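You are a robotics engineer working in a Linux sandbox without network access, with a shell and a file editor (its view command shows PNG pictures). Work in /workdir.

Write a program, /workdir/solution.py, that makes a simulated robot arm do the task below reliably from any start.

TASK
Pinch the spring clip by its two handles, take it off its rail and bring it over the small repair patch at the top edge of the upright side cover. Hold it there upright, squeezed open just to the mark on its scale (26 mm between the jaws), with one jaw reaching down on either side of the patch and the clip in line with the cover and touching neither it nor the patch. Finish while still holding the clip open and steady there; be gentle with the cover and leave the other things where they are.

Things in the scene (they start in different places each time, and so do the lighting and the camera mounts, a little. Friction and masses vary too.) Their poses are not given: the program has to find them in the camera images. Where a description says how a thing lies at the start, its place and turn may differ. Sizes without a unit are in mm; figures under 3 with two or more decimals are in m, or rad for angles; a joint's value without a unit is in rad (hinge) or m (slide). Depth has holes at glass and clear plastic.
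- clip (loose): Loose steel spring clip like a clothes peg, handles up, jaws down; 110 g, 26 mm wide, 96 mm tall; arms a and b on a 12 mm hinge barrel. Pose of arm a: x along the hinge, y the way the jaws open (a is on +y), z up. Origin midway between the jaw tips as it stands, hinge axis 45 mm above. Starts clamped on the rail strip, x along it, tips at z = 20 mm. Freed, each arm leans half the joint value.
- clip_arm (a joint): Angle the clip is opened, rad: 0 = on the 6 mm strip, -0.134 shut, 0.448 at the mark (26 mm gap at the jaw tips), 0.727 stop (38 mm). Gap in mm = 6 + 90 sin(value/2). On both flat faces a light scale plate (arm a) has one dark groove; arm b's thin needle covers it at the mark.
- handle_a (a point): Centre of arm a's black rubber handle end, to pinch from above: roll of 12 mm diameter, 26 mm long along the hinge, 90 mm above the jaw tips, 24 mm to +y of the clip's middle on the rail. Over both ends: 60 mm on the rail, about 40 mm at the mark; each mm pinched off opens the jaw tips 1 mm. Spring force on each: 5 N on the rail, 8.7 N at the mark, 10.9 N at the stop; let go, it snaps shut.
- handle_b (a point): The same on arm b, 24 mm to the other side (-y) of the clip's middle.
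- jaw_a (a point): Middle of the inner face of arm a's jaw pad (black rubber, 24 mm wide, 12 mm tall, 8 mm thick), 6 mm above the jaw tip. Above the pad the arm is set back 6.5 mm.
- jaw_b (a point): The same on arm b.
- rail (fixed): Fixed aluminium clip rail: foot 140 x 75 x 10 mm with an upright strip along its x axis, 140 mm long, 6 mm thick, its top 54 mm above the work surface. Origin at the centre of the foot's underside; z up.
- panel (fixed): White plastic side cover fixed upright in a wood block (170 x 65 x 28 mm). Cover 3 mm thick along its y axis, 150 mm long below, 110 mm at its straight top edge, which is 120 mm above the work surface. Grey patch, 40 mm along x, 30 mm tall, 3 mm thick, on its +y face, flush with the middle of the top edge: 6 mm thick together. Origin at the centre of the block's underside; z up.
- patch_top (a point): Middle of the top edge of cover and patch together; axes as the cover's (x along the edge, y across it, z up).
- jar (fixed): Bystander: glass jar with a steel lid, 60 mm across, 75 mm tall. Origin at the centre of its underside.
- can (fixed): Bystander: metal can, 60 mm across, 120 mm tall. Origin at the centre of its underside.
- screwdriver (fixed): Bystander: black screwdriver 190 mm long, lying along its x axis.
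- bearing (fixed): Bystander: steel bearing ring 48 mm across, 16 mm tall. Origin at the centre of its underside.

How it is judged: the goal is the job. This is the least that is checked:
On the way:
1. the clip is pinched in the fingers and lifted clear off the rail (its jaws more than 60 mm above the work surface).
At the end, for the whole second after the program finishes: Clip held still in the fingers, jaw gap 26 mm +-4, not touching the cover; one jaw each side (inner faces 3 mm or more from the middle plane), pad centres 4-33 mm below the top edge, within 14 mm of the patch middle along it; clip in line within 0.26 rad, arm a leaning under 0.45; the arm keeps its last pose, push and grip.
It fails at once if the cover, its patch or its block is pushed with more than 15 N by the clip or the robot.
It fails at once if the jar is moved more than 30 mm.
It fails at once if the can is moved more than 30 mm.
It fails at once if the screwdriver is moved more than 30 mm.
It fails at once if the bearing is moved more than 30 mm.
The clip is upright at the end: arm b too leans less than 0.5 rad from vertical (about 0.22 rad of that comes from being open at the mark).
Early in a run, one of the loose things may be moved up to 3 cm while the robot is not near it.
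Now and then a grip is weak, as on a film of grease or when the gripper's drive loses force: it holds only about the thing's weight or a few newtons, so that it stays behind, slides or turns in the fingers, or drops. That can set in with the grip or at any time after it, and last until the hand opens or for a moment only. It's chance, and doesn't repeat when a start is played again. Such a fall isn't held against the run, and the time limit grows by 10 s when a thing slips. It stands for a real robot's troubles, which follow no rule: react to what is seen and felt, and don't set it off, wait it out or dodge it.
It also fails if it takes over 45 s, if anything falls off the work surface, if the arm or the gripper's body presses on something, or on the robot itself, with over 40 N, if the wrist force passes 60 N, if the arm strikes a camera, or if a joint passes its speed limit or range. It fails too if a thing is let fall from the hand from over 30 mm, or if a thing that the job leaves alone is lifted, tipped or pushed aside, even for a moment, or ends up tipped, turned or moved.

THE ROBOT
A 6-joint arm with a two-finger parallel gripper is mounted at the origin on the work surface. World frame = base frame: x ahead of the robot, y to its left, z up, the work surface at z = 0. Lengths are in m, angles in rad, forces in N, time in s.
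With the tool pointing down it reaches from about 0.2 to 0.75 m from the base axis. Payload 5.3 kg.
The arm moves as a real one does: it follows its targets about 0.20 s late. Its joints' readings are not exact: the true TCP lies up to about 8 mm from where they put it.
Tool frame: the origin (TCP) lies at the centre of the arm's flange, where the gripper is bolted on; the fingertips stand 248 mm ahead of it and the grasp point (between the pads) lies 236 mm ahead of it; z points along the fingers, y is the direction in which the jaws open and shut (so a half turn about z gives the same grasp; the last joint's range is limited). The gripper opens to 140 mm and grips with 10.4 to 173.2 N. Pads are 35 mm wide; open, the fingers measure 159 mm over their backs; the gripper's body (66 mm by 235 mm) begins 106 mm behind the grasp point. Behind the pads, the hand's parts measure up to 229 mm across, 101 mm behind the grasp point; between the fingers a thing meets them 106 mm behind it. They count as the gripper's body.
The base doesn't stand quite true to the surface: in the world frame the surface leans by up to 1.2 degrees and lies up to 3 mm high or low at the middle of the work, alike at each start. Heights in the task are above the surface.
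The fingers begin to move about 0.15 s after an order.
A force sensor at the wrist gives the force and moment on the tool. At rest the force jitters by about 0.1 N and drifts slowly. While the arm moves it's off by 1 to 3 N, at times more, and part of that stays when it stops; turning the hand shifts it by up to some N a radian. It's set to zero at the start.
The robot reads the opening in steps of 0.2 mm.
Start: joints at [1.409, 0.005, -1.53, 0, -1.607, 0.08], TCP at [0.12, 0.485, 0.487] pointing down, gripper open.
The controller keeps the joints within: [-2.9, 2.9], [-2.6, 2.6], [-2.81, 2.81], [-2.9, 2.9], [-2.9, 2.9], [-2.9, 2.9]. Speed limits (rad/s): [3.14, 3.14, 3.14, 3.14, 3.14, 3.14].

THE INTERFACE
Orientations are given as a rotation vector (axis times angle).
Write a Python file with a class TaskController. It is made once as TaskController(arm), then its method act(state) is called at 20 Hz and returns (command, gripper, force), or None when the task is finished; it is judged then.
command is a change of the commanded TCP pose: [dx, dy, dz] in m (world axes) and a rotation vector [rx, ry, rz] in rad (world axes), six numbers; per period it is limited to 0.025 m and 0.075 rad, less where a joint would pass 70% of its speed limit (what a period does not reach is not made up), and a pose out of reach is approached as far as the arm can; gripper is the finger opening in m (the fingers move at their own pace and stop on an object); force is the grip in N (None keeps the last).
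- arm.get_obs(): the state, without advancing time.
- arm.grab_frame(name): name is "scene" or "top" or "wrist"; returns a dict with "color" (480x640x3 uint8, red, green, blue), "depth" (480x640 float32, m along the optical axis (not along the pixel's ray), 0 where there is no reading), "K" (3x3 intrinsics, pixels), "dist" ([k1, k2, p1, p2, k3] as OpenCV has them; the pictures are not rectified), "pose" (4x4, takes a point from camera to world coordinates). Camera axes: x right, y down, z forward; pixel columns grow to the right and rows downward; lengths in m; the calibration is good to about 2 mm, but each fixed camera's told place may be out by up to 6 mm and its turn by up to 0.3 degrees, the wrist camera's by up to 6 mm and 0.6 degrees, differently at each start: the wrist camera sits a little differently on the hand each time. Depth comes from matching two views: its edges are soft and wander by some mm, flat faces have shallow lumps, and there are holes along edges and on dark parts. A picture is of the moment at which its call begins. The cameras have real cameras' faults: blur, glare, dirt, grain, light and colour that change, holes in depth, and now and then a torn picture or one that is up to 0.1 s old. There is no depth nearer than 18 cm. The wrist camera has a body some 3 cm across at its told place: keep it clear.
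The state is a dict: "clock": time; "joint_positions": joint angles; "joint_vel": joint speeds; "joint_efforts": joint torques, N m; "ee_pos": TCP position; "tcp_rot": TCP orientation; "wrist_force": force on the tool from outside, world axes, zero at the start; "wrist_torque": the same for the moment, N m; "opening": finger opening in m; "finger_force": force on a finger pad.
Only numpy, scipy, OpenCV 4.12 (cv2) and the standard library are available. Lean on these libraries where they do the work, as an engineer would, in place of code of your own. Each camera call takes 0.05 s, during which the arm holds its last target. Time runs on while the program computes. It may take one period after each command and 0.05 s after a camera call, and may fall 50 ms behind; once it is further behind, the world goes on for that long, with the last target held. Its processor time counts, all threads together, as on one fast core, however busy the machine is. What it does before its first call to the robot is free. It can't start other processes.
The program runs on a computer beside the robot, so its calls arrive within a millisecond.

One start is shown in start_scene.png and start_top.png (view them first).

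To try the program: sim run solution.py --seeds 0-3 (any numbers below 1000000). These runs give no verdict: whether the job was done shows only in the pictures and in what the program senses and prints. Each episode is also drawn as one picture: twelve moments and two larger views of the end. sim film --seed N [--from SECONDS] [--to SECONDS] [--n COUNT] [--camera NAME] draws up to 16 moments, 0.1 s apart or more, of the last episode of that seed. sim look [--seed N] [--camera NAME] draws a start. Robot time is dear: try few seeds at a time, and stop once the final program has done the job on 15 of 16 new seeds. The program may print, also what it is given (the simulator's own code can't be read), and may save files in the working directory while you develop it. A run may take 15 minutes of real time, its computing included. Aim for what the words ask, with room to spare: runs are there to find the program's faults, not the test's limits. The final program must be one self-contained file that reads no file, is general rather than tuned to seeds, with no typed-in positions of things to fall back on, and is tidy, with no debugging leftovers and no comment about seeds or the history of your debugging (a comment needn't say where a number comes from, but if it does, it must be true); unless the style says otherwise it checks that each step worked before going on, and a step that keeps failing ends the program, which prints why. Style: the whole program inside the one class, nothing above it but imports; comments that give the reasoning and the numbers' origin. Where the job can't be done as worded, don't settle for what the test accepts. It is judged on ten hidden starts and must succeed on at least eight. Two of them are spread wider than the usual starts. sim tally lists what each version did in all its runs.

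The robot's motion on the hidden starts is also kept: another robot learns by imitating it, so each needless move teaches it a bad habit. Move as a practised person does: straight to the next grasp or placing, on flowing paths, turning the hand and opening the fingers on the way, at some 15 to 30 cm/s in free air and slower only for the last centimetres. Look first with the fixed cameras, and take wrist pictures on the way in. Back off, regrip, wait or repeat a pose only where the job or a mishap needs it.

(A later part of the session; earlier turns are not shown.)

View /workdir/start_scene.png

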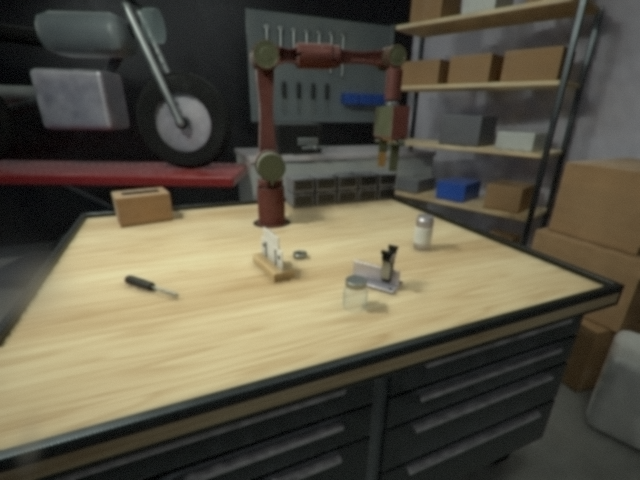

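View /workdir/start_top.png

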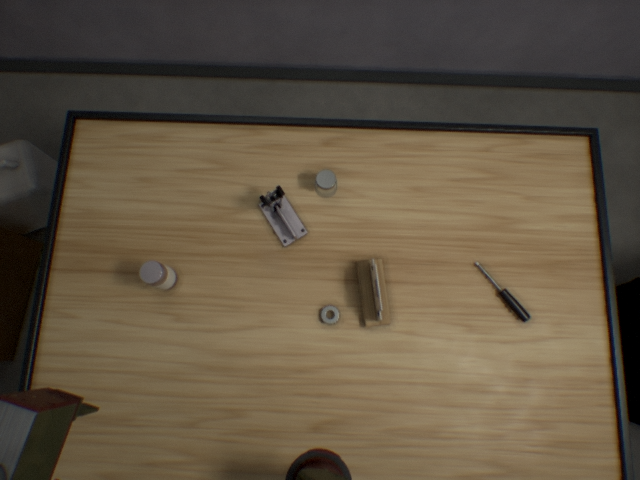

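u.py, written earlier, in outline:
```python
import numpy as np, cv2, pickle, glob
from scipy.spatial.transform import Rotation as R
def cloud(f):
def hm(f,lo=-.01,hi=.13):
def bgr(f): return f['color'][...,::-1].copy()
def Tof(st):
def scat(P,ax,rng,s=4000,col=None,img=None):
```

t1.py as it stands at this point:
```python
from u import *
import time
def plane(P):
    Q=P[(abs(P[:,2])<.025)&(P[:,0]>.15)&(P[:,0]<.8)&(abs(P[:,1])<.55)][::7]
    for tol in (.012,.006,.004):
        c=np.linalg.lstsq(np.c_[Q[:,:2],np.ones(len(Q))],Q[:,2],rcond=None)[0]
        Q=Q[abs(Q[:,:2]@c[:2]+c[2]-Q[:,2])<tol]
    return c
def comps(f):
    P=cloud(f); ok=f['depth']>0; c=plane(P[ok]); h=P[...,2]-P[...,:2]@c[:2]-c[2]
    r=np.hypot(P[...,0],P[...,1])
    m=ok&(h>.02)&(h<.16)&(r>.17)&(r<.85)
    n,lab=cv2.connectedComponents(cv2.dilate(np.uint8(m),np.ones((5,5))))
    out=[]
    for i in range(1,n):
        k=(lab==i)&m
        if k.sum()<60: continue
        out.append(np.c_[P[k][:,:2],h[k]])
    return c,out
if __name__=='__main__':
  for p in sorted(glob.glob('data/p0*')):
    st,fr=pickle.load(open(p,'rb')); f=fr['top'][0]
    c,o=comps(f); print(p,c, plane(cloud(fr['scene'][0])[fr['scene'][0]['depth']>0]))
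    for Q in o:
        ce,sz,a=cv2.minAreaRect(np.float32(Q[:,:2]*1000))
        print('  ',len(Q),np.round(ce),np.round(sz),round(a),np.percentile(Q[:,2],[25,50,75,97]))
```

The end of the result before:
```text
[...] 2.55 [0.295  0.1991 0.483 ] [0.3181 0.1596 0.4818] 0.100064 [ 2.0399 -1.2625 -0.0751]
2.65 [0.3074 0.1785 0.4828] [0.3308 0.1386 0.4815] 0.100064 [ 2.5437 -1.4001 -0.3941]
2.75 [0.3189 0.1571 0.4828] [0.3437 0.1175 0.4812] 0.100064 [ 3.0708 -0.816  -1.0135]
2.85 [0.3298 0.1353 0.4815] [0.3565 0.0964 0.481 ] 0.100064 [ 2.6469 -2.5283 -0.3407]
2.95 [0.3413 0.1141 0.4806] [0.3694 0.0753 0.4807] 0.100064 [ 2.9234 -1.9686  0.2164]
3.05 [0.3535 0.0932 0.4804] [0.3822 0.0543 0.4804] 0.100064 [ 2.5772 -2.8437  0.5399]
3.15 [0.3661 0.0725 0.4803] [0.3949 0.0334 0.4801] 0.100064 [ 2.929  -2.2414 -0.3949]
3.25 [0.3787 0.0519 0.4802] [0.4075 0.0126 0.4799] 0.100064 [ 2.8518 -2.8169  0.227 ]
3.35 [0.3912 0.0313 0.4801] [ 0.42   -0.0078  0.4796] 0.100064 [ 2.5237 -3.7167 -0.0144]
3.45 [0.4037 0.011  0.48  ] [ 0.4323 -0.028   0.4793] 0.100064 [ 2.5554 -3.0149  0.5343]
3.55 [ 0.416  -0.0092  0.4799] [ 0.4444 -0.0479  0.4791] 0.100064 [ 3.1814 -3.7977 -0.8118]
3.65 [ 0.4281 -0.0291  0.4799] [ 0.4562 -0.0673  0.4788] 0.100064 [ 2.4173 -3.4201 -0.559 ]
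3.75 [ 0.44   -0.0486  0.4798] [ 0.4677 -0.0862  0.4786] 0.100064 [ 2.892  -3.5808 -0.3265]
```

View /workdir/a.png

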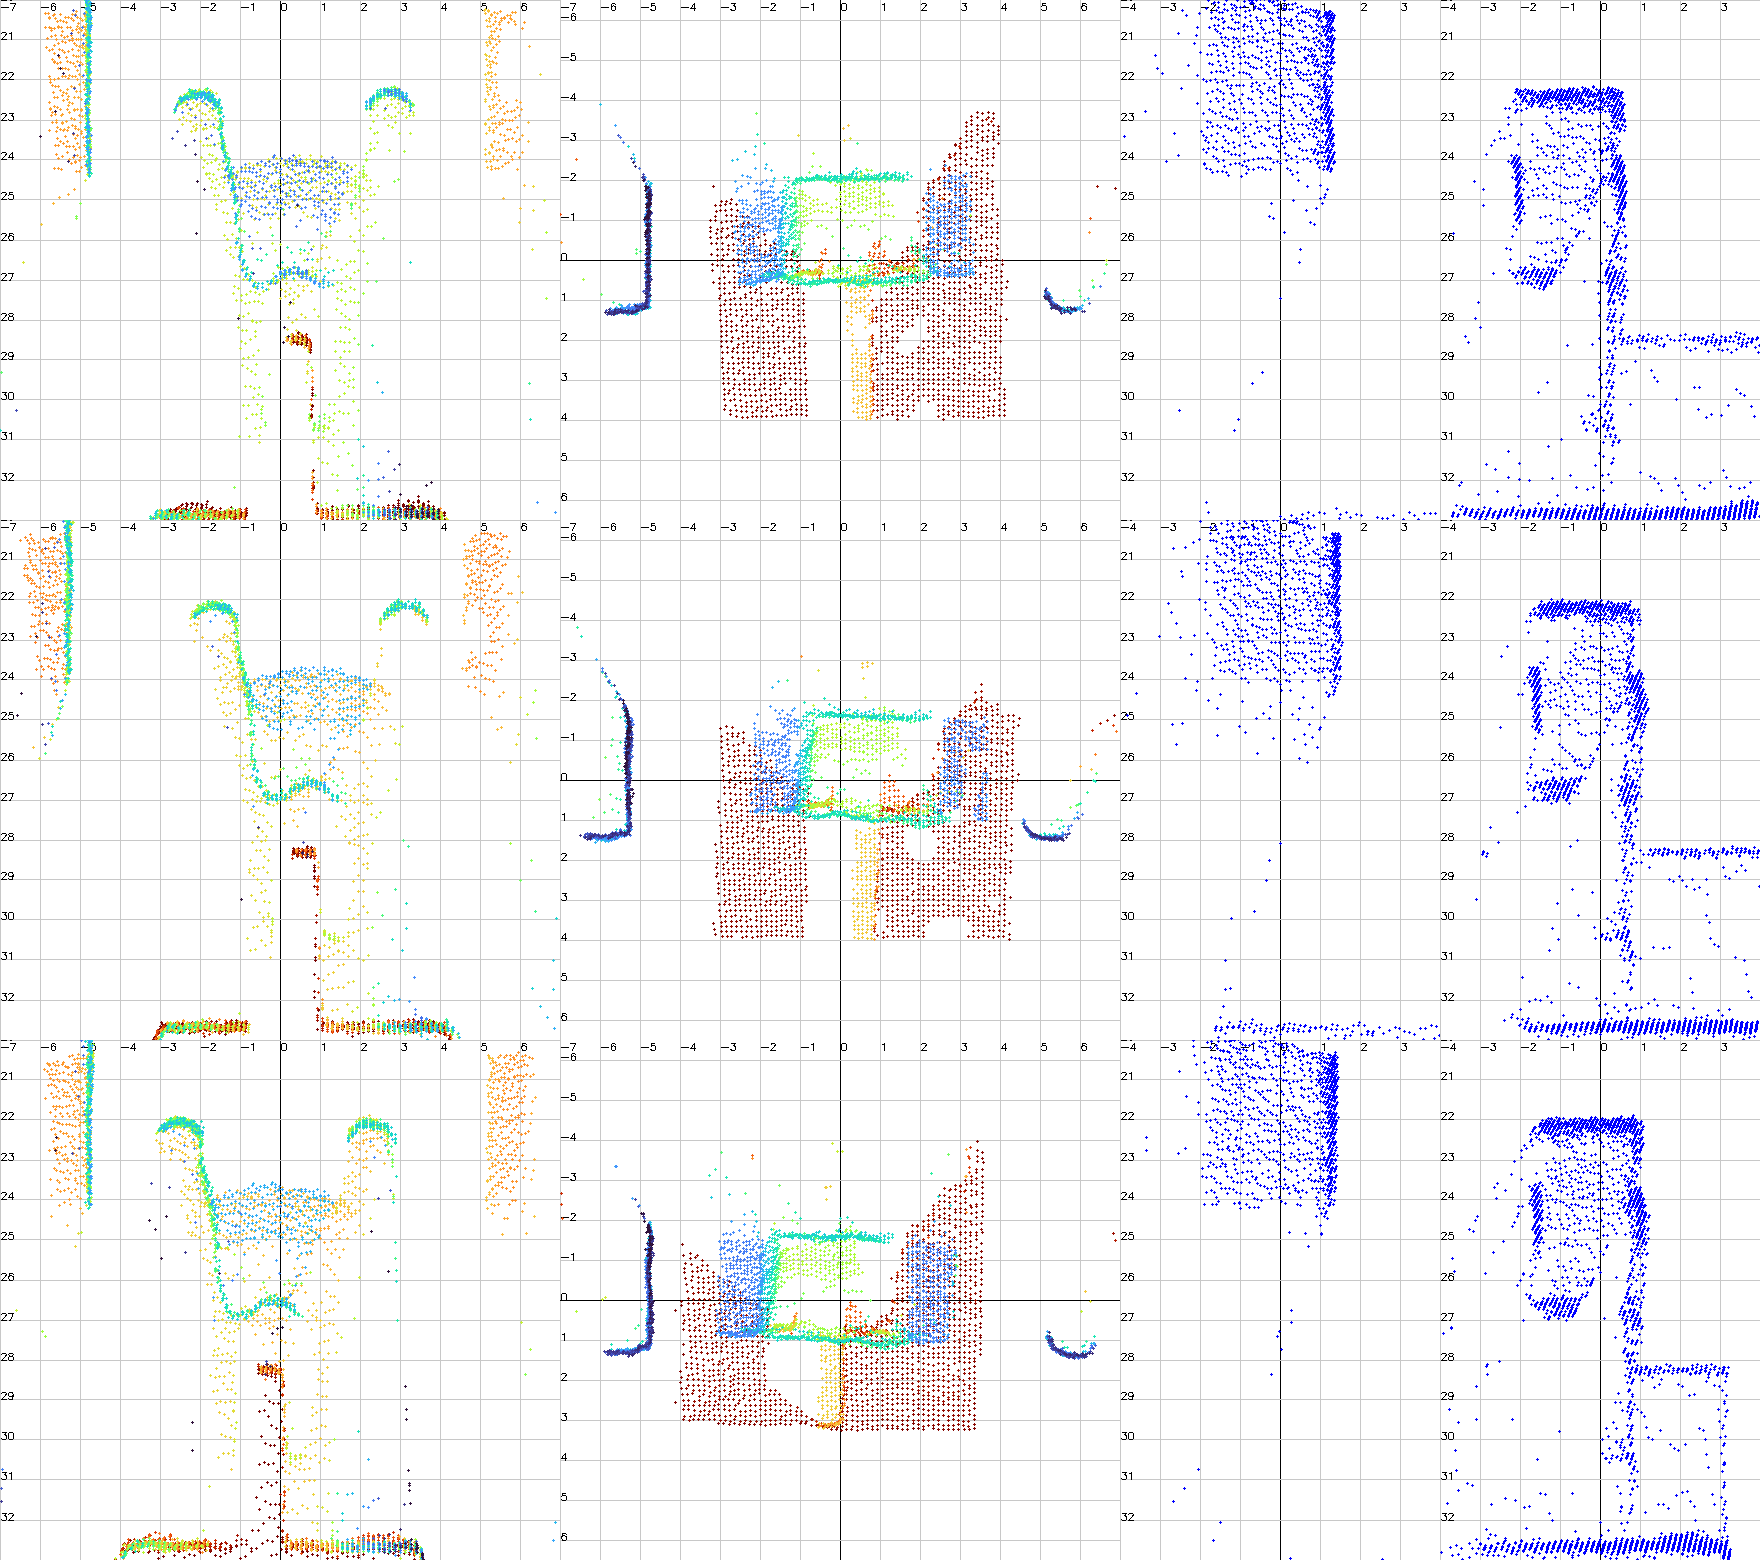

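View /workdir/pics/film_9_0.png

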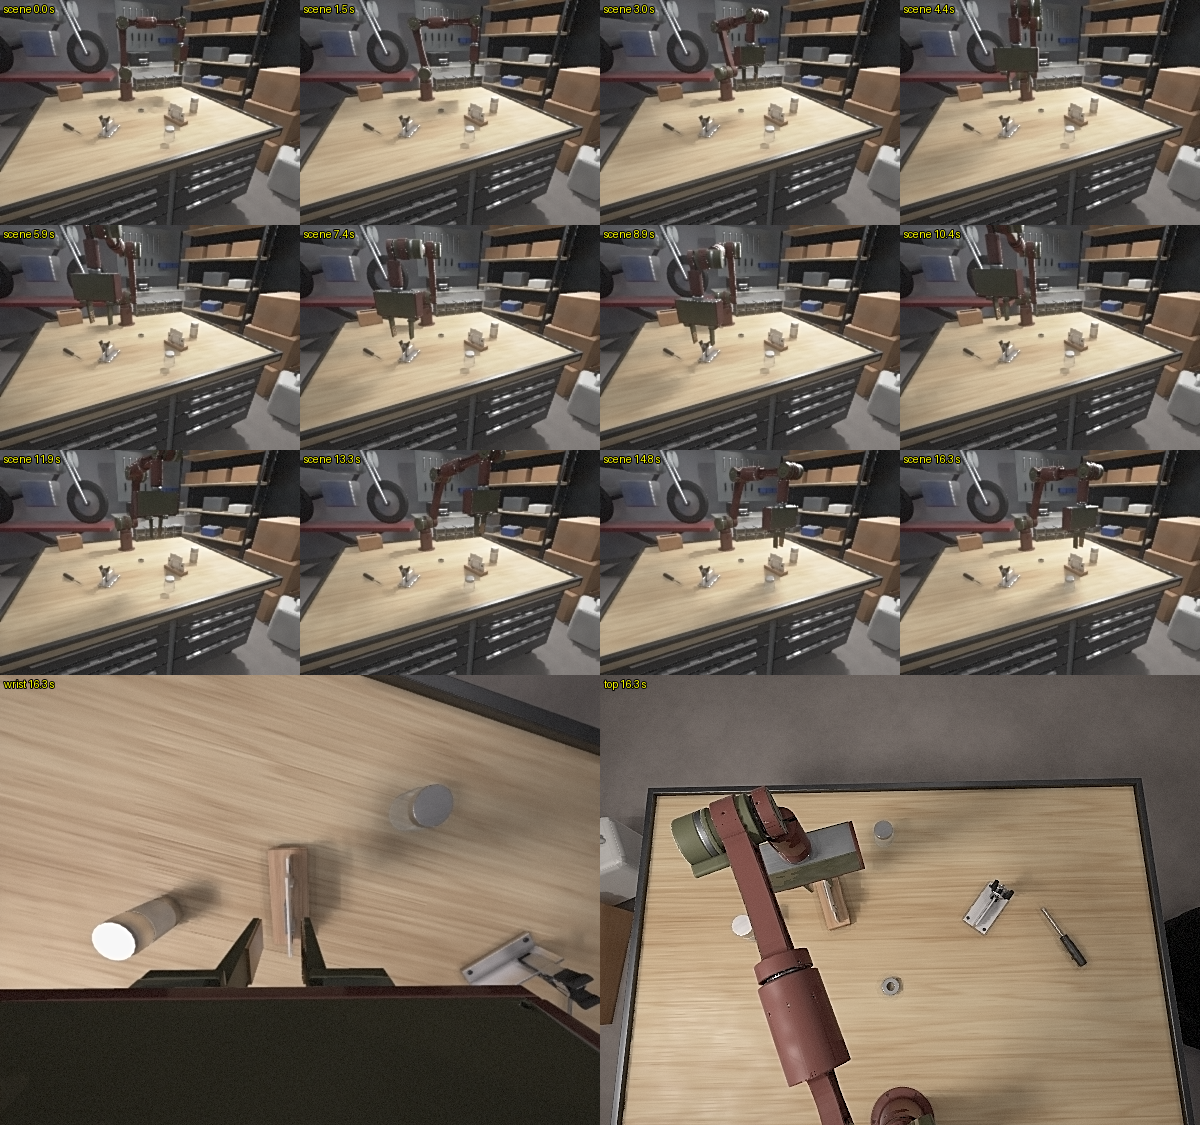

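```bash
cd /workdir; cat > t2.py <<'E'
from u import *
from t1 import plane
from scipy.optimize import least_squares
import time
def box(size,c,turn=0):
    Rm=R.from_euler('x',turn).as_matrix(); F=[]
    for k in range(3):
        for s in (1,-1):
            A=np.roll(Rm.T,-k-1,0)*s; h=np.roll(size,-k-1)/2
            F.append(np.r_[A.ravel(),np.array(c)+A[2]*h[2],h[:2],0])
    return np.array(F)
def dist(P,F):
    A=F[:,:9].reshape(-1,3,3)
    L=P@A.reshape(-1,3).T-np.einsum('fij,fj->fi',A,F[:,9:12]).ravel()
    D=np.maximum(abs(L)-F[:,12:].ravel(),0).reshape(len(P),-1,3)
    return np.sqrt((D*D).sum(2).min(1))
def fit(P,F,T,eye):
    e=(eye-T[:3,3])@T[:3,:3]; F=F[((e-F[:,9:12])*F[:,6:9]).sum(1)>0]
    Q=(P-T[:3,3])@T[:3,:3]; Q=Q[::max(1,len(Q)//1500)]
    x=np.zeros(6)
    for s in (.005,.0015):
        f=lambda x:np.sqrt(np.log1p((dist(R.from_rotvec(x[3:]).inv().apply(Q-x[:3]),F)/s)**2))
        x=least_squares(f,x,x_scale=[1,1,1,15,15,15],max_nfev=30).x
    D=np.eye(4);D[:3,:3]=R.from_rotvec(x[3:]).as_matrix();D[:3,3]=x[:3]
    return T@D
def tab(a,b): return np.vstack([box((.04,b+.08,0),(s*(a/2+.02),0,0))[4:5] for s in(1,-1)]+[box((a,.04,0),(0,s*(b/2+.02),0))[4:5] for s in(1,-1)])
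rail=np.vstack([box((.14,.075,.01),(0,0,.005)),box((.14,.006,.044),(0,0,.032)),tab(.14,.075)])
pan=np.vstack([box((.17,.065,.028),(0,0,.014)),box((.11,.003,.092),(0,0,.074)),tab(.17,.065)])
rows=[];rows2=[]
for i,p in enumerate(sorted(glob.glob('data/p1*'))):
    log,tr=pickle.load(open(p,'rb'))
    for tag,M,rr in(('clip',rail,rows),('pan',pan,rows2)):
      acc=[];T=None
      for t,st,f in log:
        if t!=tag: continue
        P=cloud(f)[f['depth']>0]
        if T is None:
            T=Tof(st)@np.diag([1,-1,-1,1.]);T[2,3]=0
            Q=(P-T[:3,3])@T[:3,:3]; Q=Q[(abs(Q[:,0])<.14)&(abs(Q[:,1])<.04)&(Q[:,2]>.02)&(Q[:,2]<.06)]
            if tag=='clip': T[:3,3]+=T[:3,0]*(np.percentile(Q[:,0],99)-.07)
        Q=(P-T[:3,3])@T[:3,:3]; k=(abs(Q[:,0])<.1)&(abs(Q[:,1])<.05)&(Q[:,2]<.128)
        T=fit(P[k&(Q[:,2]<(.06 if tag=='clip' else .2))],M,T,f['pose'][:3,3]); print(tag,T[:3,3],R.from_matrix(T[:3,:3]).as_rotvec())
        Q=(P[k]-T[:3,3])@T[:3,:3];acc.append(Q)
      Q=np.vstack(acc)
      if tag=='clip':
        x0=np.median(Q[(Q[:,2]>.11)&(abs(Q[:,1])<.03),0]);Q=Q[abs(Q[:,0]-x0)<.025]-[x0,0,.02];Q[:,2]*=-1
        rr.append(np.hstack([scat(Q[m],ax,(-.035,.035,-.1,.012),6000,turbo(Q[m,3-sum(ax)],-.02,.02)) for m,ax in((Q[:,0]>.009,(1,2)),(abs(Q[:,0])<.009,(1,2)),(Q[:,0]<-.009,(1,2)),(abs(Q[:,1])<.03,(0,2)))]))
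      else:
        Q=Q[abs(Q[:,1])<.015];Q[:,2]*=-1; m=Q[:,2]<-.11
        rr.append(np.hstack([scat(Q,(0,2),(-.09,.09,-.13,0),col=turbo(Q[:,1],-.01,.01)),scat(Q,(1,2),(-.03,.03,-.13,0),col=turbo(Q[:,0],-.07,.07)),scat(Q[m],(1,0),(-.03,.03,-.065,.06501))]))
cv2.imwrite('a.png',np.vstack(rows));cv2.imwrite('b.png',np.vstack(rows2))
E
python3 t2.py
```

View /workdir/a.png

View /workdir/b.png

```text
clip [ 0.5866 -0.176   0.0088] [-0.008  -0.0026 -0.4576]
clip [ 0.5865 -0.1765  0.0088] [-0.0086 -0.0028 -0.4544]
clip [ 0.5866 -0.1756  0.0086] [-0.0079 -0.0022 -0.4616]
clip [ 0.5865 -0.1754  0.0086] [-0.0082 -0.0036 -0.4672]
clip [ 0.5862 -0.1756  0.0085] [-0.0099 -0.003  -0.4634]
clip [ 0.5863 -0.1756  0.0085] [-0.0067 -0.0038 -0.4728]
clip [ 0.5864 -0.1755  0.0085] [-0.0082 -0.0021 -0.4584]
clip [ 0.5864 -0.1755  0.0084] [-0.0087 -0.0024 -0.4592]
pan [0.5506 0.2314 0.0085] [-0.001  -0.0005 -0.5262]
pan [0.5505 0.2315 0.0086] [-0.0029 -0.0005 -0.5237]
pan [0.5509 0.2313 0.0084] [-0.0048 -0.0009 -0.5294]
pan [0.5506 0.2314 0.0085] [-0.0038  0.0005 -0.5268]
pan [0.551  0.2317 0.0084] [-0.0021 -0.0004 -0.5334]
pan [0.5509 0.2318 0.0083] [-0.0033  0.0002 -0.5366]
clip [0.5765 0.2033 0.011 ] [-0.0008 -0.0008  0.8995]
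clip [0.5756 0.203  0.011 ] [0.0019 0.0005 0.8869]
clip [0.5765 0.2031 0.0108] [0.0012 0.0009 0.8931]
clip [0.5765 0.2033 0.0109] [0.001  0.001  0.8944]
clip [0.5771 0.2035 0.0107] [-0.0005 -0.0001  0.9046]
clip [0.5765 0.2032 0.0107] [ 0.0014 -0.0003  0.898 ]
clip [0.5773 0.2037 0.0105] [-0.     -0.0009  0.9033]
clip [0.5769 0.2036 0.0105] [ 0.0009 -0.0011  0.9069]
pan [ 0.4269 -0.1284  0.0114] [-0.0019  0.0013 -0.0875]
pan [ 0.427  -0.1281  0.0113] [-0.0032  0.     -0.0947]
pan [ 0.427  -0.128   0.0112] [-0.0015 -0.0006 -0.1059]
pan [ 0.427  -0.1285  0.0112] [-0.0044 -0.0018 -0.0893]
pan [ 0.4273 -0.1285  0.0111] [-0.0026  0.0005 -0.0911]
pan [ 0.4271 -0.1287  0.011 ] [-0.0043 -0.0013 -0.096 ]
clip [ 0.5579 -0.2571  0.0104] [ 0.0022 -0.0052 -0.6506]
clip [ 0.558  -0.2568  0.0102] [ 0.0048 -0.007  -0.6479]
clip [ 0.5579 -0.2572  0.0104] [ 0.0043 -0.0057 -0.6519]
clip [ 0.5582 -0.2573  0.0105] [ 0.0024 -0.0035 -0.6524]
clip [ 0.558  -0.2577  0.0105] [ 0.0038 -0.0048 -0.6524]
clip [ 0.5582 -0.2578  0.0104] [ 0.0008 -0.0038 -0.6535]
clip [ 0.5576 -0.2581  0.0106] [ 0.0039 -0.0045 -0.6549]
clip [ 0.5576 -0.2582  0.0105] [ 0.0046 -0.0058 -0.6574]
pan [0.5942 0.1843 0.0096] [ 0.0076 -0.0009  0.2981]
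pan [0.5939 0.1847 0.0096] [ 0.0077 -0.0015  0.3016]
pan [0.5943 0.1844 0.0096] [ 0.0086 -0.0005  0.2935]
pan [0.5942 0.1841 0.0096] [ 0.0034 -0.0018  0.2953]
pan [0.5945 0.1845 0.0097] [0.0083 0.0003 0.2804]
pan [0.5944 0.184  0.0097] [0.0068 0.0004 0.2865]
```

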